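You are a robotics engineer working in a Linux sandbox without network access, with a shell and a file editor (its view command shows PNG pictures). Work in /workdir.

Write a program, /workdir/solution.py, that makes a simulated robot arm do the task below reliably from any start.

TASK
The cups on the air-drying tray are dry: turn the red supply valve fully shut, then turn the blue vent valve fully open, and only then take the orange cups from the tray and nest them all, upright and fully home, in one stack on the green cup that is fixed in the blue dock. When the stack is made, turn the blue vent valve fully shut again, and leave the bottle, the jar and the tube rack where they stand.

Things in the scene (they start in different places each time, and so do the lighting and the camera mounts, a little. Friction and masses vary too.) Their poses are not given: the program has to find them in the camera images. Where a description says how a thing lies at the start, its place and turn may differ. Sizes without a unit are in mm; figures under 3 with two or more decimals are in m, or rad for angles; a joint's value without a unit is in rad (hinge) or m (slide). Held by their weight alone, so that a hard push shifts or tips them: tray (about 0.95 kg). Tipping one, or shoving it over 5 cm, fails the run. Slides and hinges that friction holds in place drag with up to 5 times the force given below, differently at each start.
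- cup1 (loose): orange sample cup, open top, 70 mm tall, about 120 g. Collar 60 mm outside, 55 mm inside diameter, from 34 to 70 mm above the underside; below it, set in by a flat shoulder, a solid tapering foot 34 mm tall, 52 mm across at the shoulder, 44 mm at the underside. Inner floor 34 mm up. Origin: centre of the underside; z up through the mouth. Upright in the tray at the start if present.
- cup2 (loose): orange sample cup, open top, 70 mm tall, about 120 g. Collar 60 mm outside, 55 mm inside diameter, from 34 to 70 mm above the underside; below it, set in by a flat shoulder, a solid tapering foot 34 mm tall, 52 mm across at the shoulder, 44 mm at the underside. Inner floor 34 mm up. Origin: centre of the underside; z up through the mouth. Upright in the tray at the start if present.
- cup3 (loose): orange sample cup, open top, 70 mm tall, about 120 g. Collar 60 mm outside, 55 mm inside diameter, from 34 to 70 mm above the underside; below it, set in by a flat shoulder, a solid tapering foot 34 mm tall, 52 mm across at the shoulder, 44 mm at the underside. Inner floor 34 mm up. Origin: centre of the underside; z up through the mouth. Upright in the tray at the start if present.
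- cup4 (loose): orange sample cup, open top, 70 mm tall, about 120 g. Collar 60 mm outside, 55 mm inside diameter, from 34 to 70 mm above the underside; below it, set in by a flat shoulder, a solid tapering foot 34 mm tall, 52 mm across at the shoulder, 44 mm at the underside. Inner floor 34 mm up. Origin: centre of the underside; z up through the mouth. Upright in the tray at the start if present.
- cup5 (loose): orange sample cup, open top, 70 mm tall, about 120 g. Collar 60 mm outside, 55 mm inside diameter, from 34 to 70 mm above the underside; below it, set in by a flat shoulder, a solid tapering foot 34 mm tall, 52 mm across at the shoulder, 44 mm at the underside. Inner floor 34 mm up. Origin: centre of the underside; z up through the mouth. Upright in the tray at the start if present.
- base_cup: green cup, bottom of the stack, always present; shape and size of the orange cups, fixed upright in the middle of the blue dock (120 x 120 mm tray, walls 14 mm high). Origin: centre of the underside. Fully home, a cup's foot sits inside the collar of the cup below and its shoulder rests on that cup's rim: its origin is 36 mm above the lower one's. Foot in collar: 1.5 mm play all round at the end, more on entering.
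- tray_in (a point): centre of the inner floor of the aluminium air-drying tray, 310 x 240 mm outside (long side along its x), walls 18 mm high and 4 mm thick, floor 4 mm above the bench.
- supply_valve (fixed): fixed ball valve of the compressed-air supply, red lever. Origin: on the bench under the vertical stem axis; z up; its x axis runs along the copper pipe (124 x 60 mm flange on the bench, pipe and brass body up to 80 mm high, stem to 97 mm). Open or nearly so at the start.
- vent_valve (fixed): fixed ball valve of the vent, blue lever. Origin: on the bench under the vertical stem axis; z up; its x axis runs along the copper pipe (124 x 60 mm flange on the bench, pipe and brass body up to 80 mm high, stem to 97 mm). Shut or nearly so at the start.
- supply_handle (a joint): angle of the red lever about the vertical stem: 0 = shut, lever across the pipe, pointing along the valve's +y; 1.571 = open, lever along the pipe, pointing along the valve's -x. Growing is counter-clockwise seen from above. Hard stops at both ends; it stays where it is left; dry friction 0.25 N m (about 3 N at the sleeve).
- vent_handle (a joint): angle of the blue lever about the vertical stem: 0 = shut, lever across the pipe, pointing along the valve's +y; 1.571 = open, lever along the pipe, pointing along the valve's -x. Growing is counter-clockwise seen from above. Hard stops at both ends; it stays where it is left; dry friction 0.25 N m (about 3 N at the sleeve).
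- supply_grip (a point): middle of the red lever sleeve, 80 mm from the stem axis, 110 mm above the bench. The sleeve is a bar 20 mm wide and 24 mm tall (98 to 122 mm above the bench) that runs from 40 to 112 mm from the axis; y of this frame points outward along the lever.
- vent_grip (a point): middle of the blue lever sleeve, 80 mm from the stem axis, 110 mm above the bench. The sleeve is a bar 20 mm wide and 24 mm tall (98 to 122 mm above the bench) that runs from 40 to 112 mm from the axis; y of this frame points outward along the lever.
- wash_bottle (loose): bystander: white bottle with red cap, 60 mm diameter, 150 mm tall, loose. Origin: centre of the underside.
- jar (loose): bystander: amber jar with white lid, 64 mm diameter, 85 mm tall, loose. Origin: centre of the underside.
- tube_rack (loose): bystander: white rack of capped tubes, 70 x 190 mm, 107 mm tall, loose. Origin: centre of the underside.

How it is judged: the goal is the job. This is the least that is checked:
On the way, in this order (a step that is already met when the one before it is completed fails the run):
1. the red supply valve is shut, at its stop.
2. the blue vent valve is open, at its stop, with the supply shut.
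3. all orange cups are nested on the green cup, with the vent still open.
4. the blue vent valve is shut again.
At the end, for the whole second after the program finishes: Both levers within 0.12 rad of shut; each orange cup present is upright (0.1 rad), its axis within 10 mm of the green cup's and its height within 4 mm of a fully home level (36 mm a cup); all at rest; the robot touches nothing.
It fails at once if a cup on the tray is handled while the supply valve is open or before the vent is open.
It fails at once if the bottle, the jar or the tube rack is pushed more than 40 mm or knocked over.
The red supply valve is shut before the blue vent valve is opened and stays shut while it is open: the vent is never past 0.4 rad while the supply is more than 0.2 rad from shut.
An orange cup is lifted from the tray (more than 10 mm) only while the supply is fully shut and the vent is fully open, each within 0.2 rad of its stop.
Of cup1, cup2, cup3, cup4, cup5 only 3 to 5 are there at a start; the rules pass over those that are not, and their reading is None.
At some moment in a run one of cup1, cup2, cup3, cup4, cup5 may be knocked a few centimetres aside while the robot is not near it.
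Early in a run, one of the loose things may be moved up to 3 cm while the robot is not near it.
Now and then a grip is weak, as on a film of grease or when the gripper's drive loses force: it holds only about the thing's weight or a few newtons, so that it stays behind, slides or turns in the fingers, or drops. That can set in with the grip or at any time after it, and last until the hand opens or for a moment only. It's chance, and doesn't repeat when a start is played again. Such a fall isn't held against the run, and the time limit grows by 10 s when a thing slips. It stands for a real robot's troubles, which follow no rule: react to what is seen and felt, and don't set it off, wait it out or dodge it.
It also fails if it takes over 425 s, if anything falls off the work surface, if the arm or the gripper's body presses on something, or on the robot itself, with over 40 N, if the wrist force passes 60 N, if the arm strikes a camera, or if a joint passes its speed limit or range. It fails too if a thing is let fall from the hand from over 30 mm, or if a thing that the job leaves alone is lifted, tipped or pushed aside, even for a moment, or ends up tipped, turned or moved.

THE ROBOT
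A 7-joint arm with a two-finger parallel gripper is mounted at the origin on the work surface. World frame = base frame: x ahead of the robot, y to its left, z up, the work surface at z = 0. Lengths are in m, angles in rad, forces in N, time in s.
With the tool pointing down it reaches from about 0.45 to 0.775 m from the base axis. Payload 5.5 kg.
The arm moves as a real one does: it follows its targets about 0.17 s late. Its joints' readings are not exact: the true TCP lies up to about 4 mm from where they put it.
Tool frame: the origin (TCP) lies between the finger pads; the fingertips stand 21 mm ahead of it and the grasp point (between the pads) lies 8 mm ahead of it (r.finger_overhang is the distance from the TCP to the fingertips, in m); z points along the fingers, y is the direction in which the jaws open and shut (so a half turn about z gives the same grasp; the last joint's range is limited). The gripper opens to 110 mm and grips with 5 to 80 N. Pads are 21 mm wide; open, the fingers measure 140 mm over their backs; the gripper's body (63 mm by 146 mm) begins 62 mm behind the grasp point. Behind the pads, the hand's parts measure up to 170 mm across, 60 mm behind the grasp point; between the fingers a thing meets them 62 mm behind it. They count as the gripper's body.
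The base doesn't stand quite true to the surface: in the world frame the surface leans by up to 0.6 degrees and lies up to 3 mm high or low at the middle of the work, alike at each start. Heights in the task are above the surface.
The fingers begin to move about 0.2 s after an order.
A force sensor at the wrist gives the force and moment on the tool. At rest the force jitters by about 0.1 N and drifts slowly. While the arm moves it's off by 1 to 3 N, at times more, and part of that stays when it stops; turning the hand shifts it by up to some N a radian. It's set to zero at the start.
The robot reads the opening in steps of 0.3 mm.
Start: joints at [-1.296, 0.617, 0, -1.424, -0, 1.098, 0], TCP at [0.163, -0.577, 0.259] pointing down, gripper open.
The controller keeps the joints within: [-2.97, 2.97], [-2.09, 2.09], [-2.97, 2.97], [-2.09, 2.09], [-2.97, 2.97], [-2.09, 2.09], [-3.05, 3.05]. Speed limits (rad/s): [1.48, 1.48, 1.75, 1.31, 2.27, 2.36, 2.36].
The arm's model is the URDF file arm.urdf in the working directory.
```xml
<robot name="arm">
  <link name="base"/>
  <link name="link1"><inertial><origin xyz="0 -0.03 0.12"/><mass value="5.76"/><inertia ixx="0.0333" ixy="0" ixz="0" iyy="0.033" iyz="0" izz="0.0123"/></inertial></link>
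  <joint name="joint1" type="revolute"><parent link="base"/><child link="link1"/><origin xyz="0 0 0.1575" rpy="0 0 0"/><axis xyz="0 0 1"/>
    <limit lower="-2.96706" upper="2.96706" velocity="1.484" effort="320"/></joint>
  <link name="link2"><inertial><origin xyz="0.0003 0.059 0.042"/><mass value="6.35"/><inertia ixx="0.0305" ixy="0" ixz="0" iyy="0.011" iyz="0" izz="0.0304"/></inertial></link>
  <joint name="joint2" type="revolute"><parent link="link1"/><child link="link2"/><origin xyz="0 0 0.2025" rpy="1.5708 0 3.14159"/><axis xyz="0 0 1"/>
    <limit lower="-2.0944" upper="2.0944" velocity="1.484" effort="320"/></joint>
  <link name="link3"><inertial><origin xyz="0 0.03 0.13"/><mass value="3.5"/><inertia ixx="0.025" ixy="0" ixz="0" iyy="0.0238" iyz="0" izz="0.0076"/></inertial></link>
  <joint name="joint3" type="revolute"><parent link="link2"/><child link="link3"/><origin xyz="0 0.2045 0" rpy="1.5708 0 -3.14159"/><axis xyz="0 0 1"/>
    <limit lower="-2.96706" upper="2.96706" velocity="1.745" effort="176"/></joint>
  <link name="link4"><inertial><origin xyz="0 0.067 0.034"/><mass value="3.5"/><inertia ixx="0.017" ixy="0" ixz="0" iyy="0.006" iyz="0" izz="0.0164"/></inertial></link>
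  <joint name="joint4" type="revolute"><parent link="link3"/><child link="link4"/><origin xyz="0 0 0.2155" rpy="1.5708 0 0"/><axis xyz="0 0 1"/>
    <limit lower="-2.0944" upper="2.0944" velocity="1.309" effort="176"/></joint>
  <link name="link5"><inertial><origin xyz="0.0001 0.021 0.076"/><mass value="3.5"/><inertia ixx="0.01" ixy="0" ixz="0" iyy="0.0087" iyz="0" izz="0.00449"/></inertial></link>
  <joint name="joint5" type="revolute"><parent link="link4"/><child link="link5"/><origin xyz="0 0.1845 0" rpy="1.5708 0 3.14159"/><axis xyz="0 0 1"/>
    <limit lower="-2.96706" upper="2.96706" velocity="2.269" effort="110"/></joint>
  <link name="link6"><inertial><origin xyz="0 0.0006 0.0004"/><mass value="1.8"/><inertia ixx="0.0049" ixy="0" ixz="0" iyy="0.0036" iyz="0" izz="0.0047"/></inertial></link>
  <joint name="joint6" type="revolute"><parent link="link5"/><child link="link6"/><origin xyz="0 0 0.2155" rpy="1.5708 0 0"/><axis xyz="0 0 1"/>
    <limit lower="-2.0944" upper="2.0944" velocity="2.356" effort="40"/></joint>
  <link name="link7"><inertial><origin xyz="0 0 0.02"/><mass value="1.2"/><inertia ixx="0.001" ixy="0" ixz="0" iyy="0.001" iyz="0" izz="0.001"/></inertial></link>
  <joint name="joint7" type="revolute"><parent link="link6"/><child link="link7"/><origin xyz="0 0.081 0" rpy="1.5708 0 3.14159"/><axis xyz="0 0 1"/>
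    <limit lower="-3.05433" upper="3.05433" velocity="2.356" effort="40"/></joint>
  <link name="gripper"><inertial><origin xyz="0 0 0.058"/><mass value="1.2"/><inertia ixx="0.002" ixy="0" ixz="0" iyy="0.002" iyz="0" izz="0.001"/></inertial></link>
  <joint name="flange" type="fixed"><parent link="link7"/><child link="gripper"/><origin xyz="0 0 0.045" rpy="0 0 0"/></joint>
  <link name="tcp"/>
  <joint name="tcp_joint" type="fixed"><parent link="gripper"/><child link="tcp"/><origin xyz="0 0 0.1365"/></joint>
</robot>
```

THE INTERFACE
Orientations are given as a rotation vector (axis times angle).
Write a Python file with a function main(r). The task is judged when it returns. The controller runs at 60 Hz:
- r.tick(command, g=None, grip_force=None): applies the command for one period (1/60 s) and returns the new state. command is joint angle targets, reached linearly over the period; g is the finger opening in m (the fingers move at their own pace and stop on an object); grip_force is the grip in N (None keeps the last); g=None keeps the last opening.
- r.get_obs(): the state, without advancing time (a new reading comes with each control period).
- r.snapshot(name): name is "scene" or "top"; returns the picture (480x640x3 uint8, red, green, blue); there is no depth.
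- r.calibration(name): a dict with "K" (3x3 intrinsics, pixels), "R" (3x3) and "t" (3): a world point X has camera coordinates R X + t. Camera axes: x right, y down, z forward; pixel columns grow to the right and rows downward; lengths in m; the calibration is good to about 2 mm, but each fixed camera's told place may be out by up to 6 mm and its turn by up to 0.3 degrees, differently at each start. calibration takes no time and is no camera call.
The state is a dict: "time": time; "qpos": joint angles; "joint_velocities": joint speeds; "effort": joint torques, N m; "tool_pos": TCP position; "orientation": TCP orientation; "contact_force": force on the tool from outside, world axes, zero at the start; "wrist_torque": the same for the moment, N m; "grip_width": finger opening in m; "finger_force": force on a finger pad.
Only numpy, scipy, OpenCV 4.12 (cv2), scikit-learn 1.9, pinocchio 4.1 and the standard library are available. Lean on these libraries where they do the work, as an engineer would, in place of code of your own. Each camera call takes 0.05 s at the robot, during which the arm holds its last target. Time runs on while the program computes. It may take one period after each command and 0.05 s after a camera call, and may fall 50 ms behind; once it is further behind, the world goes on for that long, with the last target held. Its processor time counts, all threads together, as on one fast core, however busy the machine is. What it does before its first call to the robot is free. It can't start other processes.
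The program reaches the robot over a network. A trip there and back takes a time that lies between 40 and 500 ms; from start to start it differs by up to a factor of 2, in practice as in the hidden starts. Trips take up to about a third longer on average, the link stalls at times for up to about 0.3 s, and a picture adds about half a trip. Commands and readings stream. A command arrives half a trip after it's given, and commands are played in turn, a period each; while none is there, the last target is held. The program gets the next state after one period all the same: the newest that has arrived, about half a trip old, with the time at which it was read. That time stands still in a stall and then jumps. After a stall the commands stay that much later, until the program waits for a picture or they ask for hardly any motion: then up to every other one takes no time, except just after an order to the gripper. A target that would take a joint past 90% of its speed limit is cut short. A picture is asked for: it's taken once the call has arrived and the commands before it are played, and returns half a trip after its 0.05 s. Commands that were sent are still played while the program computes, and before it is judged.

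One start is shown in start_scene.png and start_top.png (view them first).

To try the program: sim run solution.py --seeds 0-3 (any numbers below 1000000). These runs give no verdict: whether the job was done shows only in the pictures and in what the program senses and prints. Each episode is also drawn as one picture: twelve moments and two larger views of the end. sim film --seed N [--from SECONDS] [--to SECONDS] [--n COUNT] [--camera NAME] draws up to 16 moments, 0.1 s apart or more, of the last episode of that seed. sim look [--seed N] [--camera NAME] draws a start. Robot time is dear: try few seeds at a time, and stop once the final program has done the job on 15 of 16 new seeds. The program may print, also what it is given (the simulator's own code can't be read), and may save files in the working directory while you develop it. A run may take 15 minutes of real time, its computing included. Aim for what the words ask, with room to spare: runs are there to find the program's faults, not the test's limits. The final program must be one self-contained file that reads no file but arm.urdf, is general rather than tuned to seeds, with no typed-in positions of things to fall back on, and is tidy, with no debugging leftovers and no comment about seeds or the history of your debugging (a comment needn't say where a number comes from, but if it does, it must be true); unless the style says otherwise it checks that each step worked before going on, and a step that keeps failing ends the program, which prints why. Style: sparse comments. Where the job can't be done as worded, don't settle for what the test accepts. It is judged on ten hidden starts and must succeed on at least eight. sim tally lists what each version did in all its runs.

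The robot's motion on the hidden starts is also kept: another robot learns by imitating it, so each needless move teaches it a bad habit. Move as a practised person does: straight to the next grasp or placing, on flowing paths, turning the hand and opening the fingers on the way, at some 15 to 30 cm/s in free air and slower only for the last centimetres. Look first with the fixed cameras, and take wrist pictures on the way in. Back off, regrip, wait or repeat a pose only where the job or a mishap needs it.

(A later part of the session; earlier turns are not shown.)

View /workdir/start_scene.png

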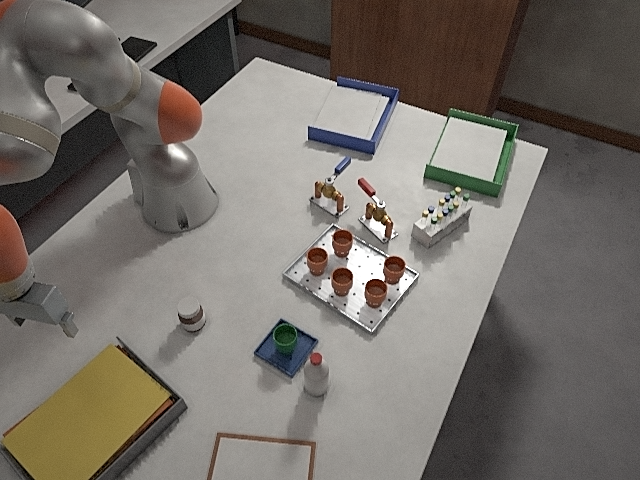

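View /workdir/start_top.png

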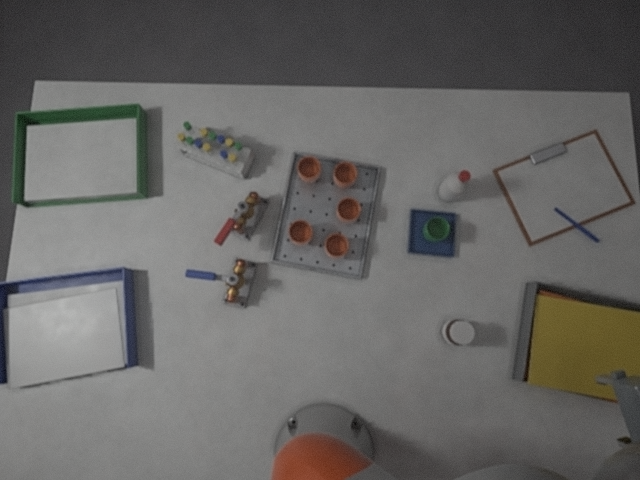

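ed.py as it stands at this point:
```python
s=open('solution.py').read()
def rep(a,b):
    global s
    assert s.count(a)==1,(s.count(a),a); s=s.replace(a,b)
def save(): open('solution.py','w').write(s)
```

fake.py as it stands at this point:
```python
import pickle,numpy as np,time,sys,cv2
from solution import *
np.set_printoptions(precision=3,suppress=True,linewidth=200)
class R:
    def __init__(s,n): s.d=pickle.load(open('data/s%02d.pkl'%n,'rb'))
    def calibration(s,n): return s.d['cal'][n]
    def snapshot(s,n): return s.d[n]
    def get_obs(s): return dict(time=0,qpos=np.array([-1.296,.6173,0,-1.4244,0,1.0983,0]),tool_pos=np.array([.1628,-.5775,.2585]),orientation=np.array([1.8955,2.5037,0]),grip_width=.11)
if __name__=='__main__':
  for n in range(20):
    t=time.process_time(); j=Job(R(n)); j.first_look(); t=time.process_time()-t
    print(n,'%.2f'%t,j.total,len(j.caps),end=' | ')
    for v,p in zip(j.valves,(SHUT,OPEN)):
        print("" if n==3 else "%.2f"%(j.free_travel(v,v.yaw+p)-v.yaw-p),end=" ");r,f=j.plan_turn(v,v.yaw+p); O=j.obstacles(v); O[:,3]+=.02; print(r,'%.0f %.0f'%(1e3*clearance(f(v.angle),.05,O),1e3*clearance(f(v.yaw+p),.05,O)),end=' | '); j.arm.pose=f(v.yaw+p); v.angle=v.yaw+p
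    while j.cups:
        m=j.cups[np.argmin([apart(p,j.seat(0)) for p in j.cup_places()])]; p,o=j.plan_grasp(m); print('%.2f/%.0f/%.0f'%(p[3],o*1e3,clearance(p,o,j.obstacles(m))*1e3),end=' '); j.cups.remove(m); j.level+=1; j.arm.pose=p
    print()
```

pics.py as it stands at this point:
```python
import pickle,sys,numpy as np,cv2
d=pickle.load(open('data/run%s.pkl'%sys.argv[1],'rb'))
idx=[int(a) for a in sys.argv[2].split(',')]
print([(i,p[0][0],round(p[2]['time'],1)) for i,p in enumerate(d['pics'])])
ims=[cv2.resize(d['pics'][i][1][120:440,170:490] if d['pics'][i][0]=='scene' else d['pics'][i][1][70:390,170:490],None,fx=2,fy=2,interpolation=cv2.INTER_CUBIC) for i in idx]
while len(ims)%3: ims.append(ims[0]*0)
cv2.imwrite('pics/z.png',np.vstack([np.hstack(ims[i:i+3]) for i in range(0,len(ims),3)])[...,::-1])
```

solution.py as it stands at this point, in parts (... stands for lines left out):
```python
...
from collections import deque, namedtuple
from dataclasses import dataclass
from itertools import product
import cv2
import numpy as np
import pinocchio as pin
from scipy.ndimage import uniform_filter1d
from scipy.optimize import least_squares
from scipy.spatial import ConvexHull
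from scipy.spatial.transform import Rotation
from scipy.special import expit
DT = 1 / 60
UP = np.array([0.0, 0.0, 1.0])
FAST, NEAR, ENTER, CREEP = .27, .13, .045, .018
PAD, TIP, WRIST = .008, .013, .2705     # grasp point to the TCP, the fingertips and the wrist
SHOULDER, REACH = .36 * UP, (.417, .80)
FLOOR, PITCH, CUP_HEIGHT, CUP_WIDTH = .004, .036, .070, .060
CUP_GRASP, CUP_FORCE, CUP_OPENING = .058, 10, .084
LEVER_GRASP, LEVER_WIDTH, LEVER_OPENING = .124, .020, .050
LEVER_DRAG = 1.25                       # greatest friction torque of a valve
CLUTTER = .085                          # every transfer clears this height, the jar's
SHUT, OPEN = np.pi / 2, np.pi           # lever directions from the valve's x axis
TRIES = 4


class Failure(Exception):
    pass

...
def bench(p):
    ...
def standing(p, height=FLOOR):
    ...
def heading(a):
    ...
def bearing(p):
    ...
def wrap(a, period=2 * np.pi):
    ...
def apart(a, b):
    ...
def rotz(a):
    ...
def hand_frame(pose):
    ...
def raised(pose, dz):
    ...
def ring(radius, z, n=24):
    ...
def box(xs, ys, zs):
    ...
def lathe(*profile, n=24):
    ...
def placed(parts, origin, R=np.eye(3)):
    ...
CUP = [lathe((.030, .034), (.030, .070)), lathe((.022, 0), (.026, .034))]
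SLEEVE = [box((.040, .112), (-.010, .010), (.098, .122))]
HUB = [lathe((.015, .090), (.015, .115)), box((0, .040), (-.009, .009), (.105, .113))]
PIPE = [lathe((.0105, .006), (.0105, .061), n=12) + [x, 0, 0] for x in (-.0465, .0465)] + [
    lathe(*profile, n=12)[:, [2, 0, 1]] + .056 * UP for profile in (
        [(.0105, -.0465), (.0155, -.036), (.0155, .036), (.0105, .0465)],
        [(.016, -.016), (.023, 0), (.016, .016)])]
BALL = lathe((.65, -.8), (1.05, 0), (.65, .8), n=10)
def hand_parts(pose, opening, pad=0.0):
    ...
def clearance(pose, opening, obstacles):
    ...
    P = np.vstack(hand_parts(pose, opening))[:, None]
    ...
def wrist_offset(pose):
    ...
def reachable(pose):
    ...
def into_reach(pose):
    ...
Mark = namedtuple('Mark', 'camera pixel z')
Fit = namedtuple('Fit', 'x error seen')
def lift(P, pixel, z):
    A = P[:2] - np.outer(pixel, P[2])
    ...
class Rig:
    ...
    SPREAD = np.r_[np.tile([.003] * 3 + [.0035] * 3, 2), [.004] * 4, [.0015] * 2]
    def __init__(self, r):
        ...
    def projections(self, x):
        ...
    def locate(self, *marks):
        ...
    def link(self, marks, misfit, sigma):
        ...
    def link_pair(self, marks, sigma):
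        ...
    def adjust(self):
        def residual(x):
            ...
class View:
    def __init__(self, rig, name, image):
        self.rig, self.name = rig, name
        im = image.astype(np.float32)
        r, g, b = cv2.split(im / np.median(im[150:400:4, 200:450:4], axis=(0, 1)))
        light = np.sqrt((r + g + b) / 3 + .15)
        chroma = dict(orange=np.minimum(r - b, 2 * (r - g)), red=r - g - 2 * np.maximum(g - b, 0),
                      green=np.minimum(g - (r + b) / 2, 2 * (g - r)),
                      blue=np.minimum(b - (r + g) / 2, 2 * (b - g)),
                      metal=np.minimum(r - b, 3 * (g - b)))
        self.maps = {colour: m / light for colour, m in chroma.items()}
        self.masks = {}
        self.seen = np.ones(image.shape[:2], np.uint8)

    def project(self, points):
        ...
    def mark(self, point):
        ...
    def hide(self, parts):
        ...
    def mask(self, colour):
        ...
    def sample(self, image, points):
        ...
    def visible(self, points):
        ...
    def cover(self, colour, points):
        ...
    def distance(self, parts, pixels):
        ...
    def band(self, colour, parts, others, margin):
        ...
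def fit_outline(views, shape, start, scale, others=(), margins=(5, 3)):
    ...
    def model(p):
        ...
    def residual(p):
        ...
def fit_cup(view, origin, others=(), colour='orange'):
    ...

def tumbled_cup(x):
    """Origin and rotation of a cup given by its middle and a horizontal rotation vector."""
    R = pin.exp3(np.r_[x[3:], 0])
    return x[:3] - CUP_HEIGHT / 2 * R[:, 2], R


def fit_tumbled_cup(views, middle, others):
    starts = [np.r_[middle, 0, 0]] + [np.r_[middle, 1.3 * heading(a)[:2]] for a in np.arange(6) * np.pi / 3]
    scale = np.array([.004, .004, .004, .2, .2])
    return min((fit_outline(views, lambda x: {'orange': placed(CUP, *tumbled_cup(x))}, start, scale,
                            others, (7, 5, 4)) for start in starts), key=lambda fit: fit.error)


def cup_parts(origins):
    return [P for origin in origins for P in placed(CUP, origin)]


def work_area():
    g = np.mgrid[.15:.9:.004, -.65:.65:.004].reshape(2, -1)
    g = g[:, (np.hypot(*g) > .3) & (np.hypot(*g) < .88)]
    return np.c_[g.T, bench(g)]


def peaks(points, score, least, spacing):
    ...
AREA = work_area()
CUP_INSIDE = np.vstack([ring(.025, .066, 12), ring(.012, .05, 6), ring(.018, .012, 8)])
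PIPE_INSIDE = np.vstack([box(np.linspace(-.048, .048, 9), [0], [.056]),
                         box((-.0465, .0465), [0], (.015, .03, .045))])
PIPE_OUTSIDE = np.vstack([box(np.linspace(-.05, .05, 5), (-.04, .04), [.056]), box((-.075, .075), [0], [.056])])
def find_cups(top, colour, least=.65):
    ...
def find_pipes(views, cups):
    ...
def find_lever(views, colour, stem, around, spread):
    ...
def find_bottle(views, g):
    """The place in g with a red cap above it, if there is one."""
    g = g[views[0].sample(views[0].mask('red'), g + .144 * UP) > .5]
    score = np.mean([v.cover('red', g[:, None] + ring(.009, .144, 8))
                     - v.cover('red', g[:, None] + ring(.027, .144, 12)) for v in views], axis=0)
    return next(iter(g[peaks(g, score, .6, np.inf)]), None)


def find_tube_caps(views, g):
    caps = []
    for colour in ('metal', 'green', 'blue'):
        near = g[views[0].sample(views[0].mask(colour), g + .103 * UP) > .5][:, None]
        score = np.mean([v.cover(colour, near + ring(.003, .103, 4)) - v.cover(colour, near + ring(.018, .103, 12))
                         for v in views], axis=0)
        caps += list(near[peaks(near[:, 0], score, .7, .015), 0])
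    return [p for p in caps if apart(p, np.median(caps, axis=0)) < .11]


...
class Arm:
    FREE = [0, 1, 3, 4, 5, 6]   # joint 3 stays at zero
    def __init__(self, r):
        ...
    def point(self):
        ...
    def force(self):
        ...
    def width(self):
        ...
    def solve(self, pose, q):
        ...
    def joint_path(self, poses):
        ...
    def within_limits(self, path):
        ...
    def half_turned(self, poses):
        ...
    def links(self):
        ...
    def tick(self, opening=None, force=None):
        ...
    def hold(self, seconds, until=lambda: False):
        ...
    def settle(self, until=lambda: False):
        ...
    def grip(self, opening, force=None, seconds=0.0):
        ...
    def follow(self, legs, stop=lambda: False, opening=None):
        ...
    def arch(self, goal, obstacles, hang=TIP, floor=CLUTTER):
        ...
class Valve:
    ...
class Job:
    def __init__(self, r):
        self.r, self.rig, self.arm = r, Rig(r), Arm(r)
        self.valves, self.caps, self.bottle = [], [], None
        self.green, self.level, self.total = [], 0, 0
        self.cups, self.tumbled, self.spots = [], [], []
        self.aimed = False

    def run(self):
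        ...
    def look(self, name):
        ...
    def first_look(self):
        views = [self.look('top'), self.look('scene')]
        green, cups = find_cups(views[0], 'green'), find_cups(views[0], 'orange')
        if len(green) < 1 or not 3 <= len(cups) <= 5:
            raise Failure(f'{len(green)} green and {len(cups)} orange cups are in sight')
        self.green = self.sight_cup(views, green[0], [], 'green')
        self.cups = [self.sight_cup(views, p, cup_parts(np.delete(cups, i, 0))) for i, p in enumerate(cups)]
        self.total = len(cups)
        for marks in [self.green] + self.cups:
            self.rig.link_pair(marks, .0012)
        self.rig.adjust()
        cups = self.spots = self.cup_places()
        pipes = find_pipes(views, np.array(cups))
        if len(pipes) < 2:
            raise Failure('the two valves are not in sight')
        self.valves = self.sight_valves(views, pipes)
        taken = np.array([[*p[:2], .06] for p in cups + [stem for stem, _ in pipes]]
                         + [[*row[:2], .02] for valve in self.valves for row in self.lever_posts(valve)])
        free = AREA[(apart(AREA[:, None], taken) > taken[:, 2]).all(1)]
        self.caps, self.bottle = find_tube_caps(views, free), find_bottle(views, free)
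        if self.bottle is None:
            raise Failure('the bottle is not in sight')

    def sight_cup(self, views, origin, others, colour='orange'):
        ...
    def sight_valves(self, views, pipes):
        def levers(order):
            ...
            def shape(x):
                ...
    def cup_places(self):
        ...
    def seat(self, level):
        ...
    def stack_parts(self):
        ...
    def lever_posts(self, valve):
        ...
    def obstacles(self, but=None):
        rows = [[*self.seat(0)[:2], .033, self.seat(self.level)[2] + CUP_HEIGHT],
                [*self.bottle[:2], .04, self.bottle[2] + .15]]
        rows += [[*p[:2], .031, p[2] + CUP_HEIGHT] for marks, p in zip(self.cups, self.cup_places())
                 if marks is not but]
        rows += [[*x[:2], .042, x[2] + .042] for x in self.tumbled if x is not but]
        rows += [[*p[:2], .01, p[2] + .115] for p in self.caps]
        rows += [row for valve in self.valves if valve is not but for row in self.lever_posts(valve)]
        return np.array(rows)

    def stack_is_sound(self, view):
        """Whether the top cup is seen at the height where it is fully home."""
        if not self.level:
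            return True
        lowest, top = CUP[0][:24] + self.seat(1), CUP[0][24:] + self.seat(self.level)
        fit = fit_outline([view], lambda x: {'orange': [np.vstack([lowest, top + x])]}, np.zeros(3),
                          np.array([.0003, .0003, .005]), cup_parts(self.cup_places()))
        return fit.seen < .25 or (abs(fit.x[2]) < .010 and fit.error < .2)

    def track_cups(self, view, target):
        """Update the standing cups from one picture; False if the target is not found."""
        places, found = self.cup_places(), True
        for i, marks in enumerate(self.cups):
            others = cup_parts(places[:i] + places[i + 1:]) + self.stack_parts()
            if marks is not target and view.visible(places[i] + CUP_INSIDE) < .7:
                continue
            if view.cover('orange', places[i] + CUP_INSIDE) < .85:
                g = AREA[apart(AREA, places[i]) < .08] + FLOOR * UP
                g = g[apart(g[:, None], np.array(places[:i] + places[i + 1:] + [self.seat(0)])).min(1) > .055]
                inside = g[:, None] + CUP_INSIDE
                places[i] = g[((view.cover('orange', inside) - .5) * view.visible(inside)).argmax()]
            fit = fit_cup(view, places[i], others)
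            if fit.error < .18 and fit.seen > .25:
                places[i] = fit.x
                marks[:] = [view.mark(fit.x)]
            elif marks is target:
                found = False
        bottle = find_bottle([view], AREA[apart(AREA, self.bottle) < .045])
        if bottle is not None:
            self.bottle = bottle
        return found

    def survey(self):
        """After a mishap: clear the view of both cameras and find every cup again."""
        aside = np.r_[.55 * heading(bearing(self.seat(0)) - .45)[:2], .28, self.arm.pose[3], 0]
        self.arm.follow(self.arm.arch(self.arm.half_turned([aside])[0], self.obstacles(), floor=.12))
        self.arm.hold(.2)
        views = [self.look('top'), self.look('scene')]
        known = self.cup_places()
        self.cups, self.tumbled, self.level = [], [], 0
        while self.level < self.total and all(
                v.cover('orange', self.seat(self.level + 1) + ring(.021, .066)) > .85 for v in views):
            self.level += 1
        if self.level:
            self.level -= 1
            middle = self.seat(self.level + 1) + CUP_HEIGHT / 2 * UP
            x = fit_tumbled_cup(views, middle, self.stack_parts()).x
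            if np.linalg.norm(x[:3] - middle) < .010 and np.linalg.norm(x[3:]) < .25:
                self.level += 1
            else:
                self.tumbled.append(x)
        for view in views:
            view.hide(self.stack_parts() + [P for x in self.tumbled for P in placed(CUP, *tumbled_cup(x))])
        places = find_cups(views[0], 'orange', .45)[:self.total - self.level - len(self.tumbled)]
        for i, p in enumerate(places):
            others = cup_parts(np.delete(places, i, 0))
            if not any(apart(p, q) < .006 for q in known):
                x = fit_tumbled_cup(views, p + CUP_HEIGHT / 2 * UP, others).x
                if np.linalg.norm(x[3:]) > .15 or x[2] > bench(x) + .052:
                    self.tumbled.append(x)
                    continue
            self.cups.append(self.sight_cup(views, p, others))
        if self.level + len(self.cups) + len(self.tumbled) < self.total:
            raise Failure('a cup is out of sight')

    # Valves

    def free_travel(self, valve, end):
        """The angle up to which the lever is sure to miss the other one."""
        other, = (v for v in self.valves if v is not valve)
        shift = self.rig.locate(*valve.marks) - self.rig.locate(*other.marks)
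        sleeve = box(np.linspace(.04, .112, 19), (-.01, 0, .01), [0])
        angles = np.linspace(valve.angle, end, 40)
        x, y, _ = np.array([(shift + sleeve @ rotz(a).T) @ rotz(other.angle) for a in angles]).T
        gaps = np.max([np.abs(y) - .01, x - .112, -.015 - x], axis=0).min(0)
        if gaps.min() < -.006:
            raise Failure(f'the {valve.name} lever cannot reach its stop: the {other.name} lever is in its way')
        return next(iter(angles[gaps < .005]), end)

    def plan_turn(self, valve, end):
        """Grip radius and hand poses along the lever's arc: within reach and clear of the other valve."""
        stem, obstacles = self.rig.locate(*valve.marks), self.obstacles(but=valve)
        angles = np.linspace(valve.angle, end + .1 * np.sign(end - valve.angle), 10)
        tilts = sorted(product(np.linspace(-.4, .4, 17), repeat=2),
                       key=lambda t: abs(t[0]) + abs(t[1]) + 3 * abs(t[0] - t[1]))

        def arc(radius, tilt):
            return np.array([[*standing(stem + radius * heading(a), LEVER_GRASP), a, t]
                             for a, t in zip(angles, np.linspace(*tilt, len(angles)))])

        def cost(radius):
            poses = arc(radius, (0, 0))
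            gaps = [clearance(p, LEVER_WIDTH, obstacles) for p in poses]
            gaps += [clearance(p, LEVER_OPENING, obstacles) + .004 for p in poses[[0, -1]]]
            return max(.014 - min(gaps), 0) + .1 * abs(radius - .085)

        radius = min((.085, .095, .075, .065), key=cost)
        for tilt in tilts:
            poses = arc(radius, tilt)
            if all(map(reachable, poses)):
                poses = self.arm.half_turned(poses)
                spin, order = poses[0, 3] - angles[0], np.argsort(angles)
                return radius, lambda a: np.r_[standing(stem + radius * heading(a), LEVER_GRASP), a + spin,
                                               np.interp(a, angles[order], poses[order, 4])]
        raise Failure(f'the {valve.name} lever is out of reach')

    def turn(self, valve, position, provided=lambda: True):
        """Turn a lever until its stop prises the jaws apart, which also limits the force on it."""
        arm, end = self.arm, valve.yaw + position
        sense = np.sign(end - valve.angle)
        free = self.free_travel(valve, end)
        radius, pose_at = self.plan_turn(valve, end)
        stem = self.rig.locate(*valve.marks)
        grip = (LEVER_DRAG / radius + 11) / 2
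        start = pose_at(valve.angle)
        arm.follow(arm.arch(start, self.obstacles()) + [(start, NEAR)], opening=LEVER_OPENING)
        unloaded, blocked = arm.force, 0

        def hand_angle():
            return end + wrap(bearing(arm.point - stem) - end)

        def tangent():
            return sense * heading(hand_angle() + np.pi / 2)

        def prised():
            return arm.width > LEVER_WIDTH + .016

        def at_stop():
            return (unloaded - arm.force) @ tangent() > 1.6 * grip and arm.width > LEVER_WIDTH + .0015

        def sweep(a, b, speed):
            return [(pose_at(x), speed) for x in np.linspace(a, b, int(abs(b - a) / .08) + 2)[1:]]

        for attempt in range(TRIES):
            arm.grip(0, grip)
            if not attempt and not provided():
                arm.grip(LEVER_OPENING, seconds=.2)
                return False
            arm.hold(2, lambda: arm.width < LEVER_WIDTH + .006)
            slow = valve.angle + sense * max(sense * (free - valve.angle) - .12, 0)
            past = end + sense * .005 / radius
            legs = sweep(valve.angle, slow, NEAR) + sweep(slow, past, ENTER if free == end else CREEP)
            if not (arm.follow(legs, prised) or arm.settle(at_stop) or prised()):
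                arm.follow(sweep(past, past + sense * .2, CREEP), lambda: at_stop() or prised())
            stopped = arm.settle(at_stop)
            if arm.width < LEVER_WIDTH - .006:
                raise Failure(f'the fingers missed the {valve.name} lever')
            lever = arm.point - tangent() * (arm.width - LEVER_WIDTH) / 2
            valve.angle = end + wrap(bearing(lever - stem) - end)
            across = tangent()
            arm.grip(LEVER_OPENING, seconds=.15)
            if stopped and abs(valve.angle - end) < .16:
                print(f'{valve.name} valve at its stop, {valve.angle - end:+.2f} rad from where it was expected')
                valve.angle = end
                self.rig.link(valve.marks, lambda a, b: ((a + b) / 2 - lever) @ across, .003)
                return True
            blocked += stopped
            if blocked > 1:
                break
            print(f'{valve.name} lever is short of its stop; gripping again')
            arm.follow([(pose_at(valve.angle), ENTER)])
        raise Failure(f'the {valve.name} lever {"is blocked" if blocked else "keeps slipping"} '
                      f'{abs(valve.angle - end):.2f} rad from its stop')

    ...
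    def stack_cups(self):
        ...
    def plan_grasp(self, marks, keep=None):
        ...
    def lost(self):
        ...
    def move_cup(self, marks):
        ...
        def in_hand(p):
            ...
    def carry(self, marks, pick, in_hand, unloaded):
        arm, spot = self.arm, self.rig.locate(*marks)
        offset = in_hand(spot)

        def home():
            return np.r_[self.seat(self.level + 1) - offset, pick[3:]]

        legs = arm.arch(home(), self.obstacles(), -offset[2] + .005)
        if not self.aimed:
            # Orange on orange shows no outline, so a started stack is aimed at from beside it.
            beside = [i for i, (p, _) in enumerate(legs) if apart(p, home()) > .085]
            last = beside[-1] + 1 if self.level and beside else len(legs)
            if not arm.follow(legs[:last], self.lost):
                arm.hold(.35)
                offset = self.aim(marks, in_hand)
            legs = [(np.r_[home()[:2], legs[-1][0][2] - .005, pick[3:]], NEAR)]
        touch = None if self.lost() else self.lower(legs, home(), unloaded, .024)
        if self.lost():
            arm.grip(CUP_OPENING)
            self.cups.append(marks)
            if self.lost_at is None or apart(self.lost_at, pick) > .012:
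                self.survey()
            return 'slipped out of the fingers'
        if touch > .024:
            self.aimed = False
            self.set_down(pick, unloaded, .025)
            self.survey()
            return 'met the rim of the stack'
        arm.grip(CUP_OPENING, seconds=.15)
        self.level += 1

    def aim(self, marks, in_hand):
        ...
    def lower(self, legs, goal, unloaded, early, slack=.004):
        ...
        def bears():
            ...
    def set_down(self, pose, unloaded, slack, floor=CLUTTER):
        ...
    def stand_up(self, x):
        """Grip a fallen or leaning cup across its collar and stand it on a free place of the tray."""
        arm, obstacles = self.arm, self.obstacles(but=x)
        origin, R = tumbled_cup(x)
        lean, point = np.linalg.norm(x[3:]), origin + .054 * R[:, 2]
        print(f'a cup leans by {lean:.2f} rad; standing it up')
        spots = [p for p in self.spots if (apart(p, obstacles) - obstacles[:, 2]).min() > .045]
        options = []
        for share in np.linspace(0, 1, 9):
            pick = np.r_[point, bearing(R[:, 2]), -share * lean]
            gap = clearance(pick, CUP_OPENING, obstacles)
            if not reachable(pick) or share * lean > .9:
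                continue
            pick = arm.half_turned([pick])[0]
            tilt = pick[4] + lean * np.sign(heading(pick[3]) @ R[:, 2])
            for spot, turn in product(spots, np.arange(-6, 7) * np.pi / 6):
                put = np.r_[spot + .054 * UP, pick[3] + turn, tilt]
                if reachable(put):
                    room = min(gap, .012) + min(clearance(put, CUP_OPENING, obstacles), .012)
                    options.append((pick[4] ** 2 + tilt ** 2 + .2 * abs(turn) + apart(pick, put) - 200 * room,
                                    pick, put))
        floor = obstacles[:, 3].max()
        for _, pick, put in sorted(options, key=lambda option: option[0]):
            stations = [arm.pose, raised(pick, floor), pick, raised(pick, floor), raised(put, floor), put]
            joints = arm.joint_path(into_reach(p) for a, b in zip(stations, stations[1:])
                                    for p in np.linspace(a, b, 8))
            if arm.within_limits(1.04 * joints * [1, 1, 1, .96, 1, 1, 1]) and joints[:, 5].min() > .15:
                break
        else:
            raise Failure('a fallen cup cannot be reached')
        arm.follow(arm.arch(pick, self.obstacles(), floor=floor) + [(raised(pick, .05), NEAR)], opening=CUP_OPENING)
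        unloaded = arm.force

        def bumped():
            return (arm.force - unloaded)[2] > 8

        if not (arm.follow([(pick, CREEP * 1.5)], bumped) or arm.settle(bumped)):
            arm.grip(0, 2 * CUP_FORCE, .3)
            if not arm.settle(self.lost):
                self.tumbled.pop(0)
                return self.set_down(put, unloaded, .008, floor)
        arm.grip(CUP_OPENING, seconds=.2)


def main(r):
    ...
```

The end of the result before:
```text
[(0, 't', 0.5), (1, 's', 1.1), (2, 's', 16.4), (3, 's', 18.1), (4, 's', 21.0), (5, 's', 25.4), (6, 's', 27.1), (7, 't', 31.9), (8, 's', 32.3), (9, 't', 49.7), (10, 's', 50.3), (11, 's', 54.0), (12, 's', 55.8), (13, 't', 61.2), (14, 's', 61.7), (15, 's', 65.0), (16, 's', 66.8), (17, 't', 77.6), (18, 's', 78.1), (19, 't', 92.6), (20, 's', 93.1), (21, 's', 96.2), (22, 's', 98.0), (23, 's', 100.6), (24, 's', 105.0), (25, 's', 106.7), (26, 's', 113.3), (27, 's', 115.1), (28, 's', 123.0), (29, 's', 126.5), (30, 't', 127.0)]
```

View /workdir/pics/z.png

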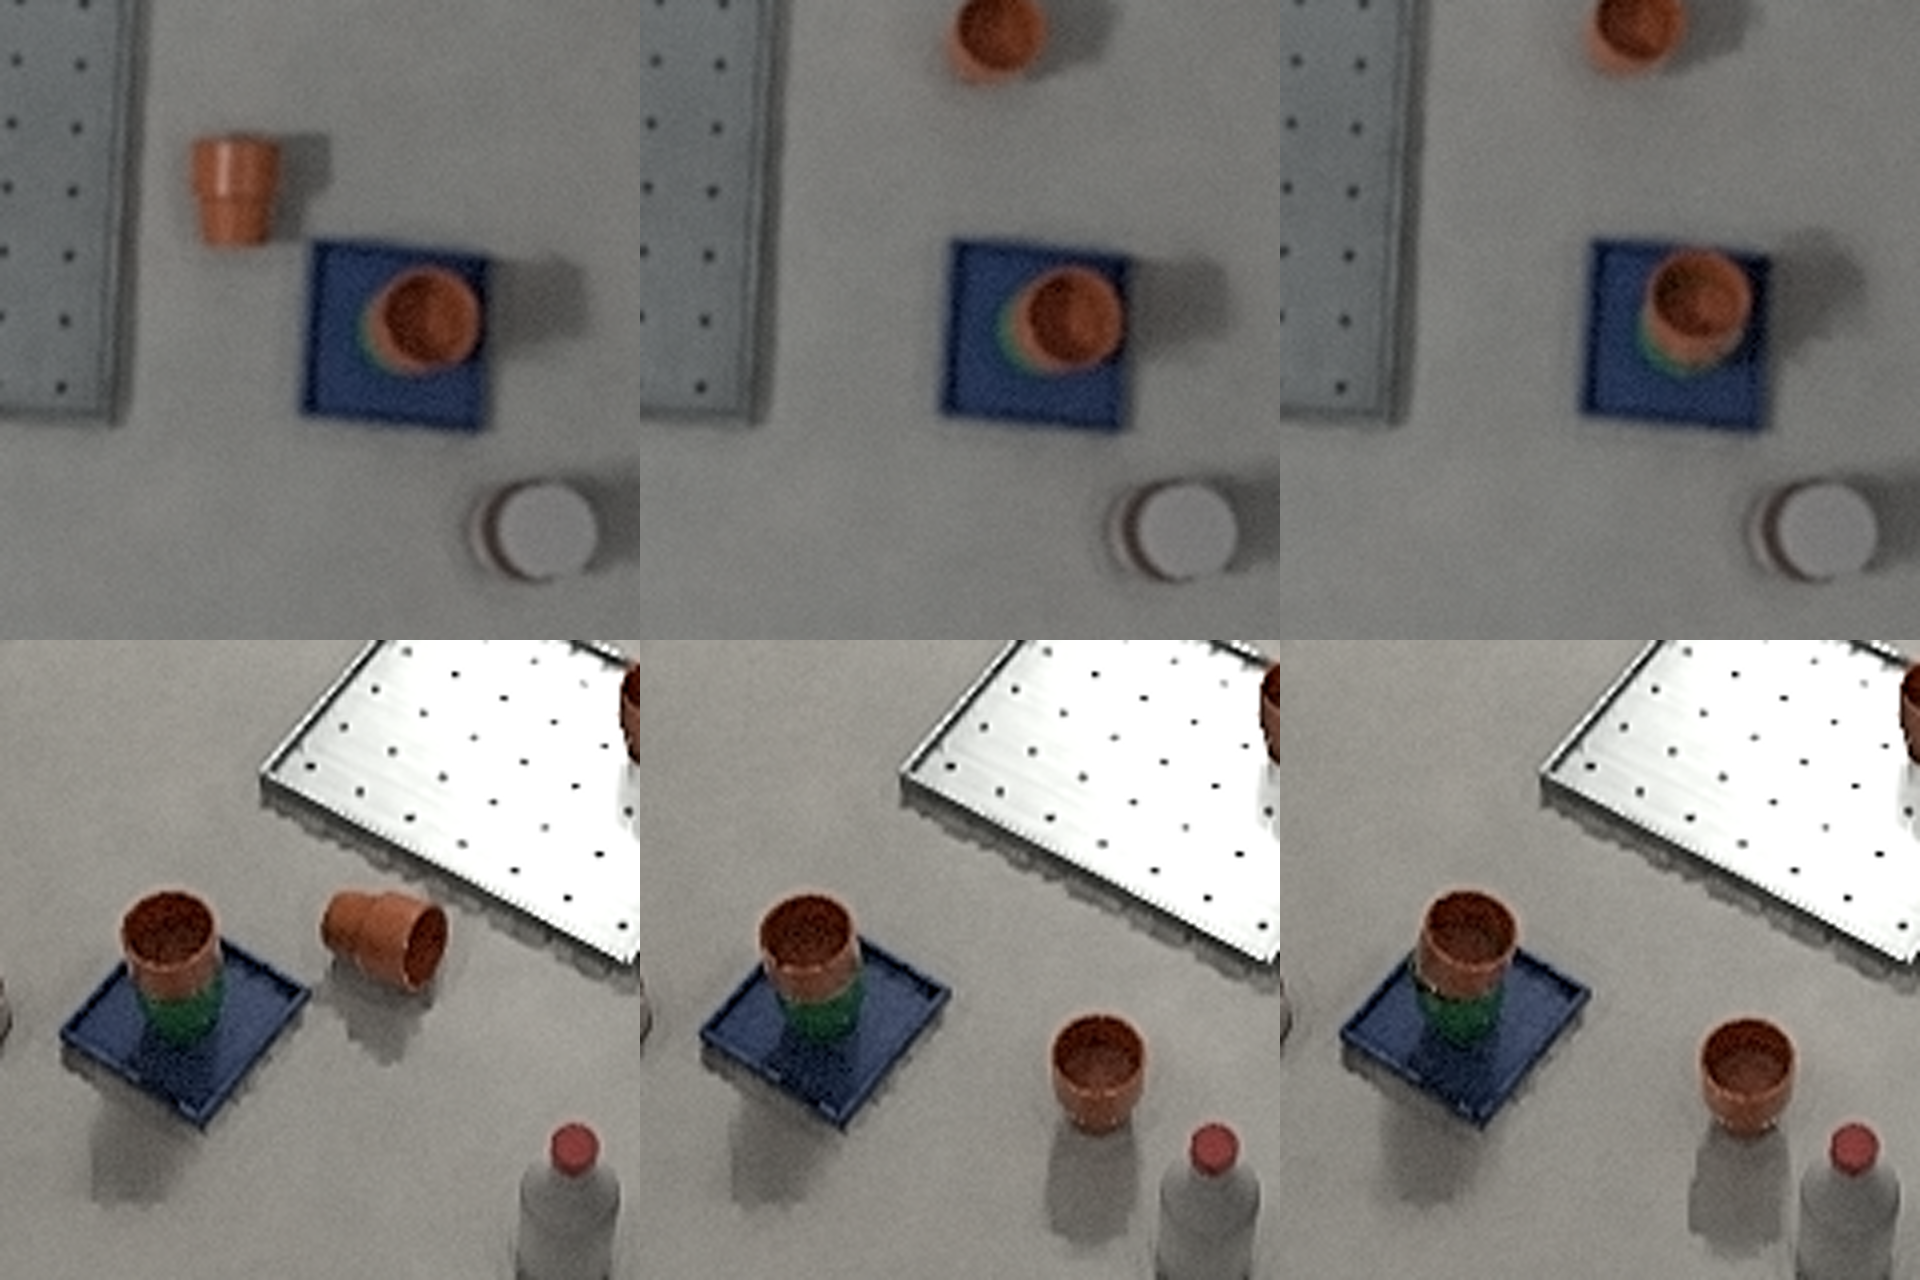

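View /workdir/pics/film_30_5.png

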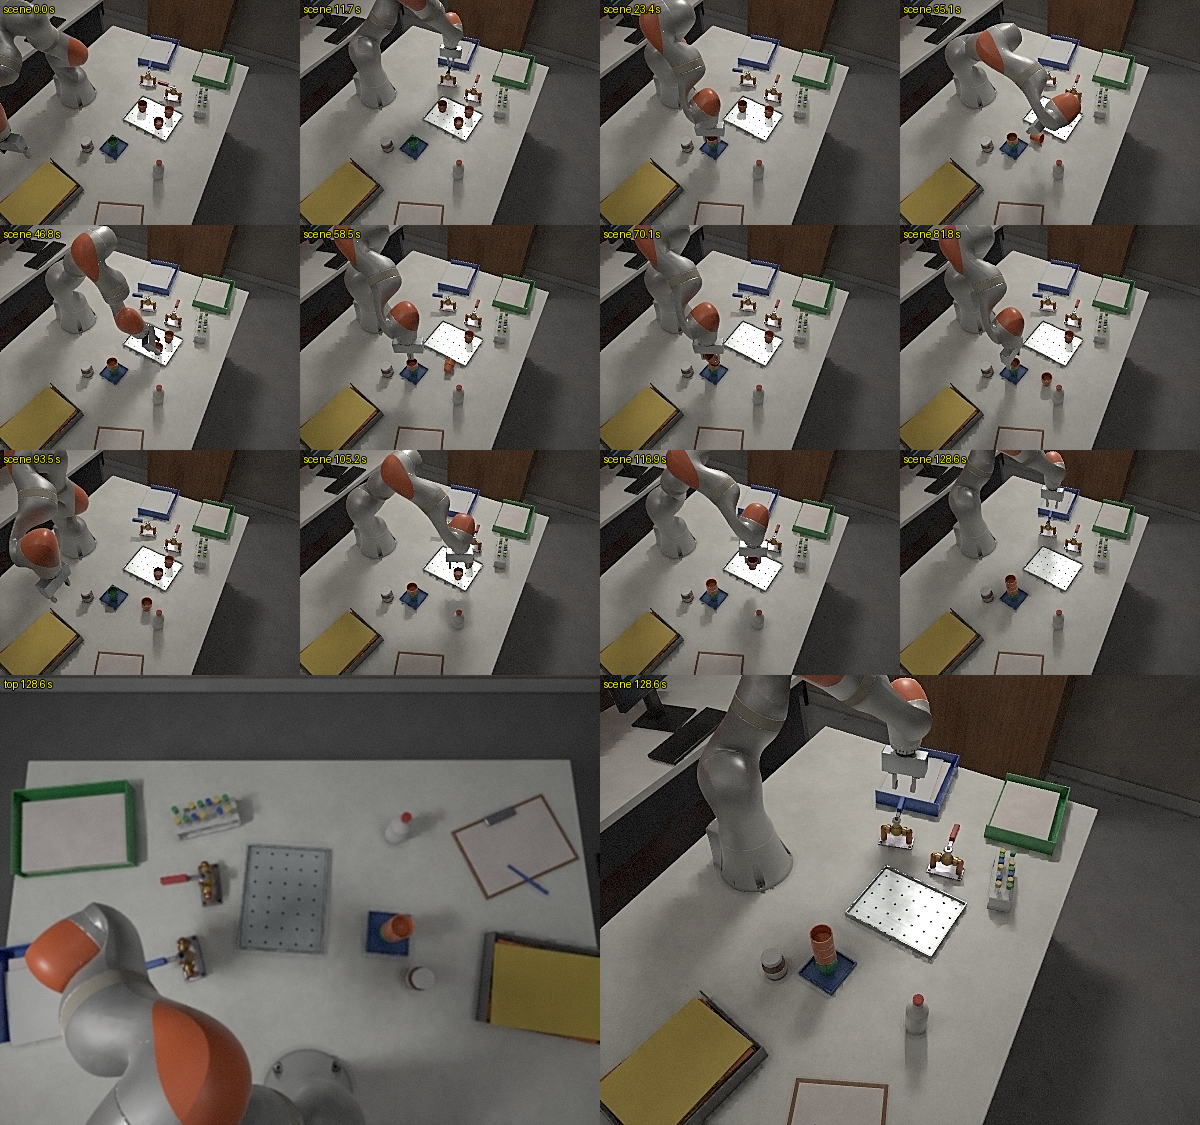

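```bash
cd /workdir; python3 - <<'E'
from ed import *
a=s.index("    def stack_is_sound"); b=s.index("    def track_cups")
rep(s[a:b],'''    def stack_is_sound(self, view):
        """Whether the top rim is seen where it belongs; that of a wedged or perched cup is not."""
        if not self.level:
            return True
        bottom, top = ring(.03, .034) + self.seat(1), ring(.03, CUP_HEIGHT) + self.seat(self.level)
        fit = fit_outline([view], lambda x: {'orange': [np.vstack([bottom, top + [*x, 0]])]}, np.zeros(2),
                          .003, cup_parts(self.cup_places()))
        return fit.seen < .25 or (np.linalg.norm(fit.x) < .006 and fit.error < .2)

''')
rep("np.linalg.norm(x[3:]) < .25:","np.linalg.norm(x[3:]) < .15:")
rep("""            if not any(apart(p, q) < .006 for q in known):
                x = fit_tumbled_cup(views, p + CUP_HEIGHT / 2 * UP, others).x
                if np.linalg.norm(x[3:]) > .15 or x[2] > bench(x) + .052:
                    self.tumbled.append(x)
                    continue
            self.cups""","""            x = fit_tumbled_cup(views, p + CUP_HEIGHT / 2 * UP, others).x
            height = x[2] - CUP_HEIGHT / 2 - bench(x)
            if np.linalg.norm(x[3:]) > .15 or height > .017:
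                self.tumbled.append(x)
                continue
            p = standing(x, FLOOR if height > FLOOR / 2 else 0)
            self.cups""")
rep("        known = self.cup_places()\n","")
a=s.index("def fit_tumbled_cup"); b=s.index("def cup_parts")
rep(s[a:b],'''def fit_tumbled_cup(views, middle, others):
    """Fit a cup in any attitude, trying it on its side only if it does not fit standing."""
    def fit(lean):
        return fit_outline(views, lambda x: {'orange': placed(CUP, *tumbled_cup(x))}, np.r_[middle, lean[:2]],
                           np.array([.004, .004, .004, .2, .2]), others, (7, 5, 4))

    fits = [fit(np.zeros(2))]
    if fits[0].error > .07 or np.linalg.norm(fits[0].x[3:]) > .1:
        fits += [fit(1.3 * heading(a)) for a in np.arange(6) * np.pi / 3]
    return min(fits, key=lambda fit: fit.error)


''')
rep("arm.grip(0, 2 * CUP_FORCE, .3)","arm.grip(0, 1.4 * CUP_FORCE, .3)")
rep("unloaded, .024)","unloaded, RIM_HIT)")
rep("if touch > .024:","if touch > RIM_HIT:")
rep("SHUT, OPEN =","RIM_HIT = .028                          # a cup that bears this far above home stands on the rim\nSHUT, OPEN =")
a=s.index("    def free_travel"); b=s.index("    def plan_turn")
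rep(s[a:b],'''    def tight_angles(self, valve, end):
        """Angles at which the lever all but touches the other one."""
        other, = (v for v in self.valves if v is not valve)
        shift = self.rig.locate(*valve.marks) - self.rig.locate(*other.marks)
        sleeve = box(np.linspace(.04, .112, 19), (-.01, 0, .01), [0])
        angles = np.linspace(valve.angle, end, 40)
        x, y, _ = np.array([(shift + sleeve @ rotz(a).T) @ rotz(other.angle) for a in angles]).T
        gaps = np.minimum(np.max([np.abs(y) - .01, x - .112, -x], axis=0), np.hypot(x, y) - .015).min(0)
        if gaps.min() < -.006:
            raise Failure(f'the {valve.name} lever cannot reach its stop: the {other.name} lever is in its way')
        return angles[gaps < .004]

''')
rep("free = self.free_travel(valve, end)","tight = self.tight_angles(valve, end)")
a=s.index("        def sweep(a, b, speed)"); b=s.index("    # Cups\n")
rep(s[a:b],'''        def speed(a):
            if sense * (a - end) > .07 or (np.abs(tight - a) < .1).any():
                return CREEP
            return ENTER if sense * (end - a) < .1 else NEAR

        def sweep(a, b):
            return [(pose_at(x), speed(x)) for x in np.linspace(a, b, int(abs(b - a) / .04) + 2)[1:]]

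        arm.grip(0, grip)
        if not provided():
            arm.grip(LEVER_OPENING, seconds=.2)
            return False
        for _ in range(TRIES):
            arm.hold(2, holding)
            past = end + sense * (max(sense * (valve.angle - end), 0) + .06)
            if not (arm.follow(sweep(valve.angle, past), prised) or arm.settle(at_stop) or prised()):
                arm.follow(sweep(past, past + sense * .2), lambda: at_stop() or prised())
            stopped = arm.settle(at_stop)
            if arm.width < LEVER_WIDTH - .006:
                raise Failure(f'the fingers missed the {valve.name} lever')
            across = tangent()
            lever = arm.point - across * (arm.width - LEVER_WIDTH) / 2
            valve.angle = end + wrap(bearing(lever - stem) - end)
            if stopped and sense * (end - valve.angle) < .12:
                print(f'{valve.name} valve at its stop, {valve.angle - end:+.2f} rad from where it was expected')
                arm.grip(LEVER_OPENING, seconds=.15)
                valve.angle = end
                self.rig.link(valve.marks, lambda a, b: ((a + b) / 2 - lever) @ across, .003)
                return True
            blocked += stopped
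            if blocked > 1:
                break
            if stopped or not holding():
                print(f'{valve.name} lever is short of its stop; gripping again')
                arm.grip(np.clip(arm.width + .008, LEVER_OPENING, .11), seconds=.15)
                arm.follow([(pose_at(valve.angle), NEAR)])
                arm.grip(0, grip)
                arm.settle()
        arm.grip(LEVER_OPENING, seconds=.3)
        raise Failure(f'the {valve.name} lever {"is blocked" if blocked else "keeps slipping"} '
                      f'{abs(valve.angle - end):.2f} rad from its stop')

''')
rep("""        def prised():""","""        def holding():
            return arm.width < LEVER_WIDTH + .006

        def prised():""")
rep("""def find_tube_caps""",'''def find_jar(scene, g):
    """The place in g with a dark amber band between a pale lid and a pale label, if there is one."""
    front = np.array([.032 * heading(bearing(-scene.rig.P['scene'][2]) + a) for a in np.linspace(-1, 1, 7)])
    g = g[scene.sample(scene.maps['amber'], g + front[3] + .058 * UP) > .05][:, None]
    band, label, lid = (scene.sample(scene.maps['amber'], g + P).clip(0, .15).mean(1) / .15
                        for P in (front + .058 * UP, front + .03 * UP, ring(.02, .085, 8)))
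    return next(iter(g[peaks(g[:, 0], band - label - lid, .4, np.inf), 0]), None)


def find_tube_caps''')
rep("metal=np.minimum(r - b, 3 * (g - b)))","metal=np.minimum(r - b, 3 * (g - b)), amber=(r - b) * (r < .9))")
rep("self.valves, self.caps, self.bottle = [], [], None","self.valves, self.caps, self.bottle, self.jar = [], [], None, None")
rep("        if self.bottle is None:\n            raise","        self.jar = find_jar(views[1], free)\n        if self.bottle is None:\n            raise")
rep("        rows += [[*p[:2], .01, p[2] + .115]","        if self.jar is not None:\n            rows.append([*self.jar[:2], .04, self.jar[2] + .085])\n        rows += [[*p[:2], .01, p[2] + .115]")
rep("""        bottle = find_bottle([view], AREA[apart(AREA, self.bottle) < .045])
        if bottle is not None:
            self.bottle = bottle
        return found
""","""        self.track_bystanders(view)
        return found

    def track_bystanders(self, scene):
        bottle = find_bottle([scene], AREA[apart(AREA, self.bottle) < .045])
        jar = None if self.jar is None else find_jar(scene, AREA[apart(AREA, self.jar) < .045])
        self.bottle = self.bottle if bottle is None else bottle
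        self.jar = self.jar if jar is None else jar
""")
rep("        self.cups, self.tumbled, self.level = [], [], 0\n","        self.track_bystanders(views[1])\n        self.cups, self.tumbled, self.level = [], [], 0\n")
save()
E
cat > t3.py <<'E'
from fake import *
import solution
ims=[]
for n in range(20):
    r=R(n); j=Job(r); j.first_look(); v=View(j.rig,'scene',r.d['scene']); im=r.d['scene'].copy()
    print(n,j.jar,[len(j.tight_angles(q,q.yaw+p)) if not setattr(j.valves[0],'angle',j.valves[0].angle if p==SHUT else j.valves[0].yaw+SHUT) and n!=3 else -1 for q,p in zip(j.valves,(SHUT,OPEN))])
    if j.jar is not None: cv2.polylines(im,[v.project(ring(.032,.085)+j.jar).astype('i4')],True,(0,255,0))
    ims.append(im[240:440,130:380])
cv2.imwrite('pics/z.png',np.vstack([np.hstack(ims[i*5:i*5+5]) for i in range(4)])[...,::-1])
fo=solution.fit_outline
for n,cases in ((5,[(8,1),(10,1),(14,1),(18,1),(24,1),(26,2),(28,3)]),(1,[(5,1),(7,2),(9,3),(11,4)]),(0,[(5,1),(9,2),(11,3)]),(4,[(-3,5),(-5,4),(-7,3)])):
    d=pickle.load(open('data/run%d.pkl'%n,'rb')); r=R(n); r.d=dict(cal=d['cal'],top=d['pics'][0][1],scene=d['pics'][1][1])
    solution.fit_outline=fo; j=Job(r); j.first_look(); j.cups=[]
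    def f(*a): o=fo(*a); print('  ',o.x*1e3,round(o.error,3),end=''); return o
    solution.fit_outline=f
    for i,l in cases: j.level=l; print(n,i,l,j.stack_is_sound(View(j.rig,'scene',d['pics'][i][1])))
    if n==5:
        solution.fit_outline=fo
        for i,p in((7,[.529,-.132]),(7,[.623,.117]),(13,[.629,-.214]),(9,[.602,0]),(13,[.435,-.241,.04]),(17,[.435,-.241,.04])):
            V=[View(j.rig,k,d['pics'][i+a][1]) for a,k in enumerate(('top','scene'))]; t=time.process_time(); o=fit_tumbled_cup(V,standing(p,.039+(p+[0])[2]*.9),[]); print(o,bench(p),time.process_time()-t)
E
OMP_NUM_THREADS=1 python3 t3.py
```

View /workdir/pics/z.png

```text
0 [0.398 0.274 0.003] [0, 0]
1 [ 0.354 -0.274 -0.001] [0, 0]
2 [ 0.314 -0.31  -0.002] [0, 0]
3 [0.394 0.282 0.003] [-1, -1]
4 [ 0.362 -0.65  -0.004] [0, 0]
5 [0.486 0.33  0.004] [0, 0]
6 [0.474 0.322 0.004] [0, 0]
7 [0.294 0.402 0.003] [0, 0]
8 [0.454 0.266 0.003] [0, 0]
9 [0.542 0.378 0.005] [0, 0]
10 [0.374 0.382 0.004] [0, 0]
11 [0.238 0.402 0.003] [0, 0]
12 [ 0.322 -0.298 -0.001] [0, 0]
13 [0.498 0.298 0.004] [0, 0]
14 [0.546 0.342 0.004] [0, 0]
15 [0.69  0.37  0.005] [0, 0]
16 [ 0.382 -0.262 -0.001] [0, 0]
17 [0.43  0.39  0.004] [0, 0]
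18 [0.594 0.338 0.005] [0, 0]
19 [0.274 0.45  0.003] [0, 0]
   [-0.977  0.887] 0.0825 8 1 True
   [-1.074  0.898] 0.085 10 1 True
   [-0.569 -1.994] 0.0825 14 1 True
   [12.155  6.508] 0.155 18 1 False
   [-0.671  1.757] 0.0765 24 1 True
   [-1.529  1.791] 0.0885 26 2 True
   [-1.547  2.493] 0.0795 28 3 True
Fit(x=array([ 0.527, -0.134,  0.026,  0.052,  1.29 ]), error=np.float64(0.04812256622285472), seen=np.float64(1.0)) 0.00095 0.8351620240000024
Fit(x=array([ 0.622,  0.115,  0.043, -0.027, -0.023]), error=np.float64(0.05417737315455701), seen=np.float64(1.0)) 0.0032569999999999995 0.05646202900000219
Fit(x=array([ 0.628, -0.214,  0.035,  0.022, -0.021]), error=np.float64(0.06110886937737151), seen=np.float64(1.0)) 0.0009759999999999997 0.051842278999998825
Fit(x=array([0.601, 0.   , 0.039, 0.024, 0.002]), error=np.float64(0.06588204856180994), seen=np.float64(1.0)) 0.002312 0.06166845199999926
Fit(x=array([ 0.433, -0.239,  0.079,  0.126,  0.054]), error=np.float64(0.05879368250188618), seen=np.float64(1.0)) -0.00037700000000000016 0.8357516609999998
Fit(x=array([ 0.439, -0.235,  0.081, -0.01 ,  0.264]), error=np.float64(0.057758009037873016), seen=np.float64(1.0)) -0.00037700000000000016 0.896688999000002
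   [-0.673  0.161] 0.0691 5 1 True
   [-0.5   -0.404] 0.0971 7 2 True
   [-1.227 -0.16 ] 0.1041 9 3 True
   [-1.718  0.994] 0.111 11 4 True
   [-4.798 -0.754] 0.0830 5 1 True
   [-4.717 -1.708] 0.1010 9 2 True
   [-7.658 -1.809] 0.1150 11 3 False
   [-3.861  1.516] 0.1244 -3 5 True
   [-3.669  1.376] 0.1264 -5 4 True
   [-2.036 -0.412] 0.1254 -7 3 True
```

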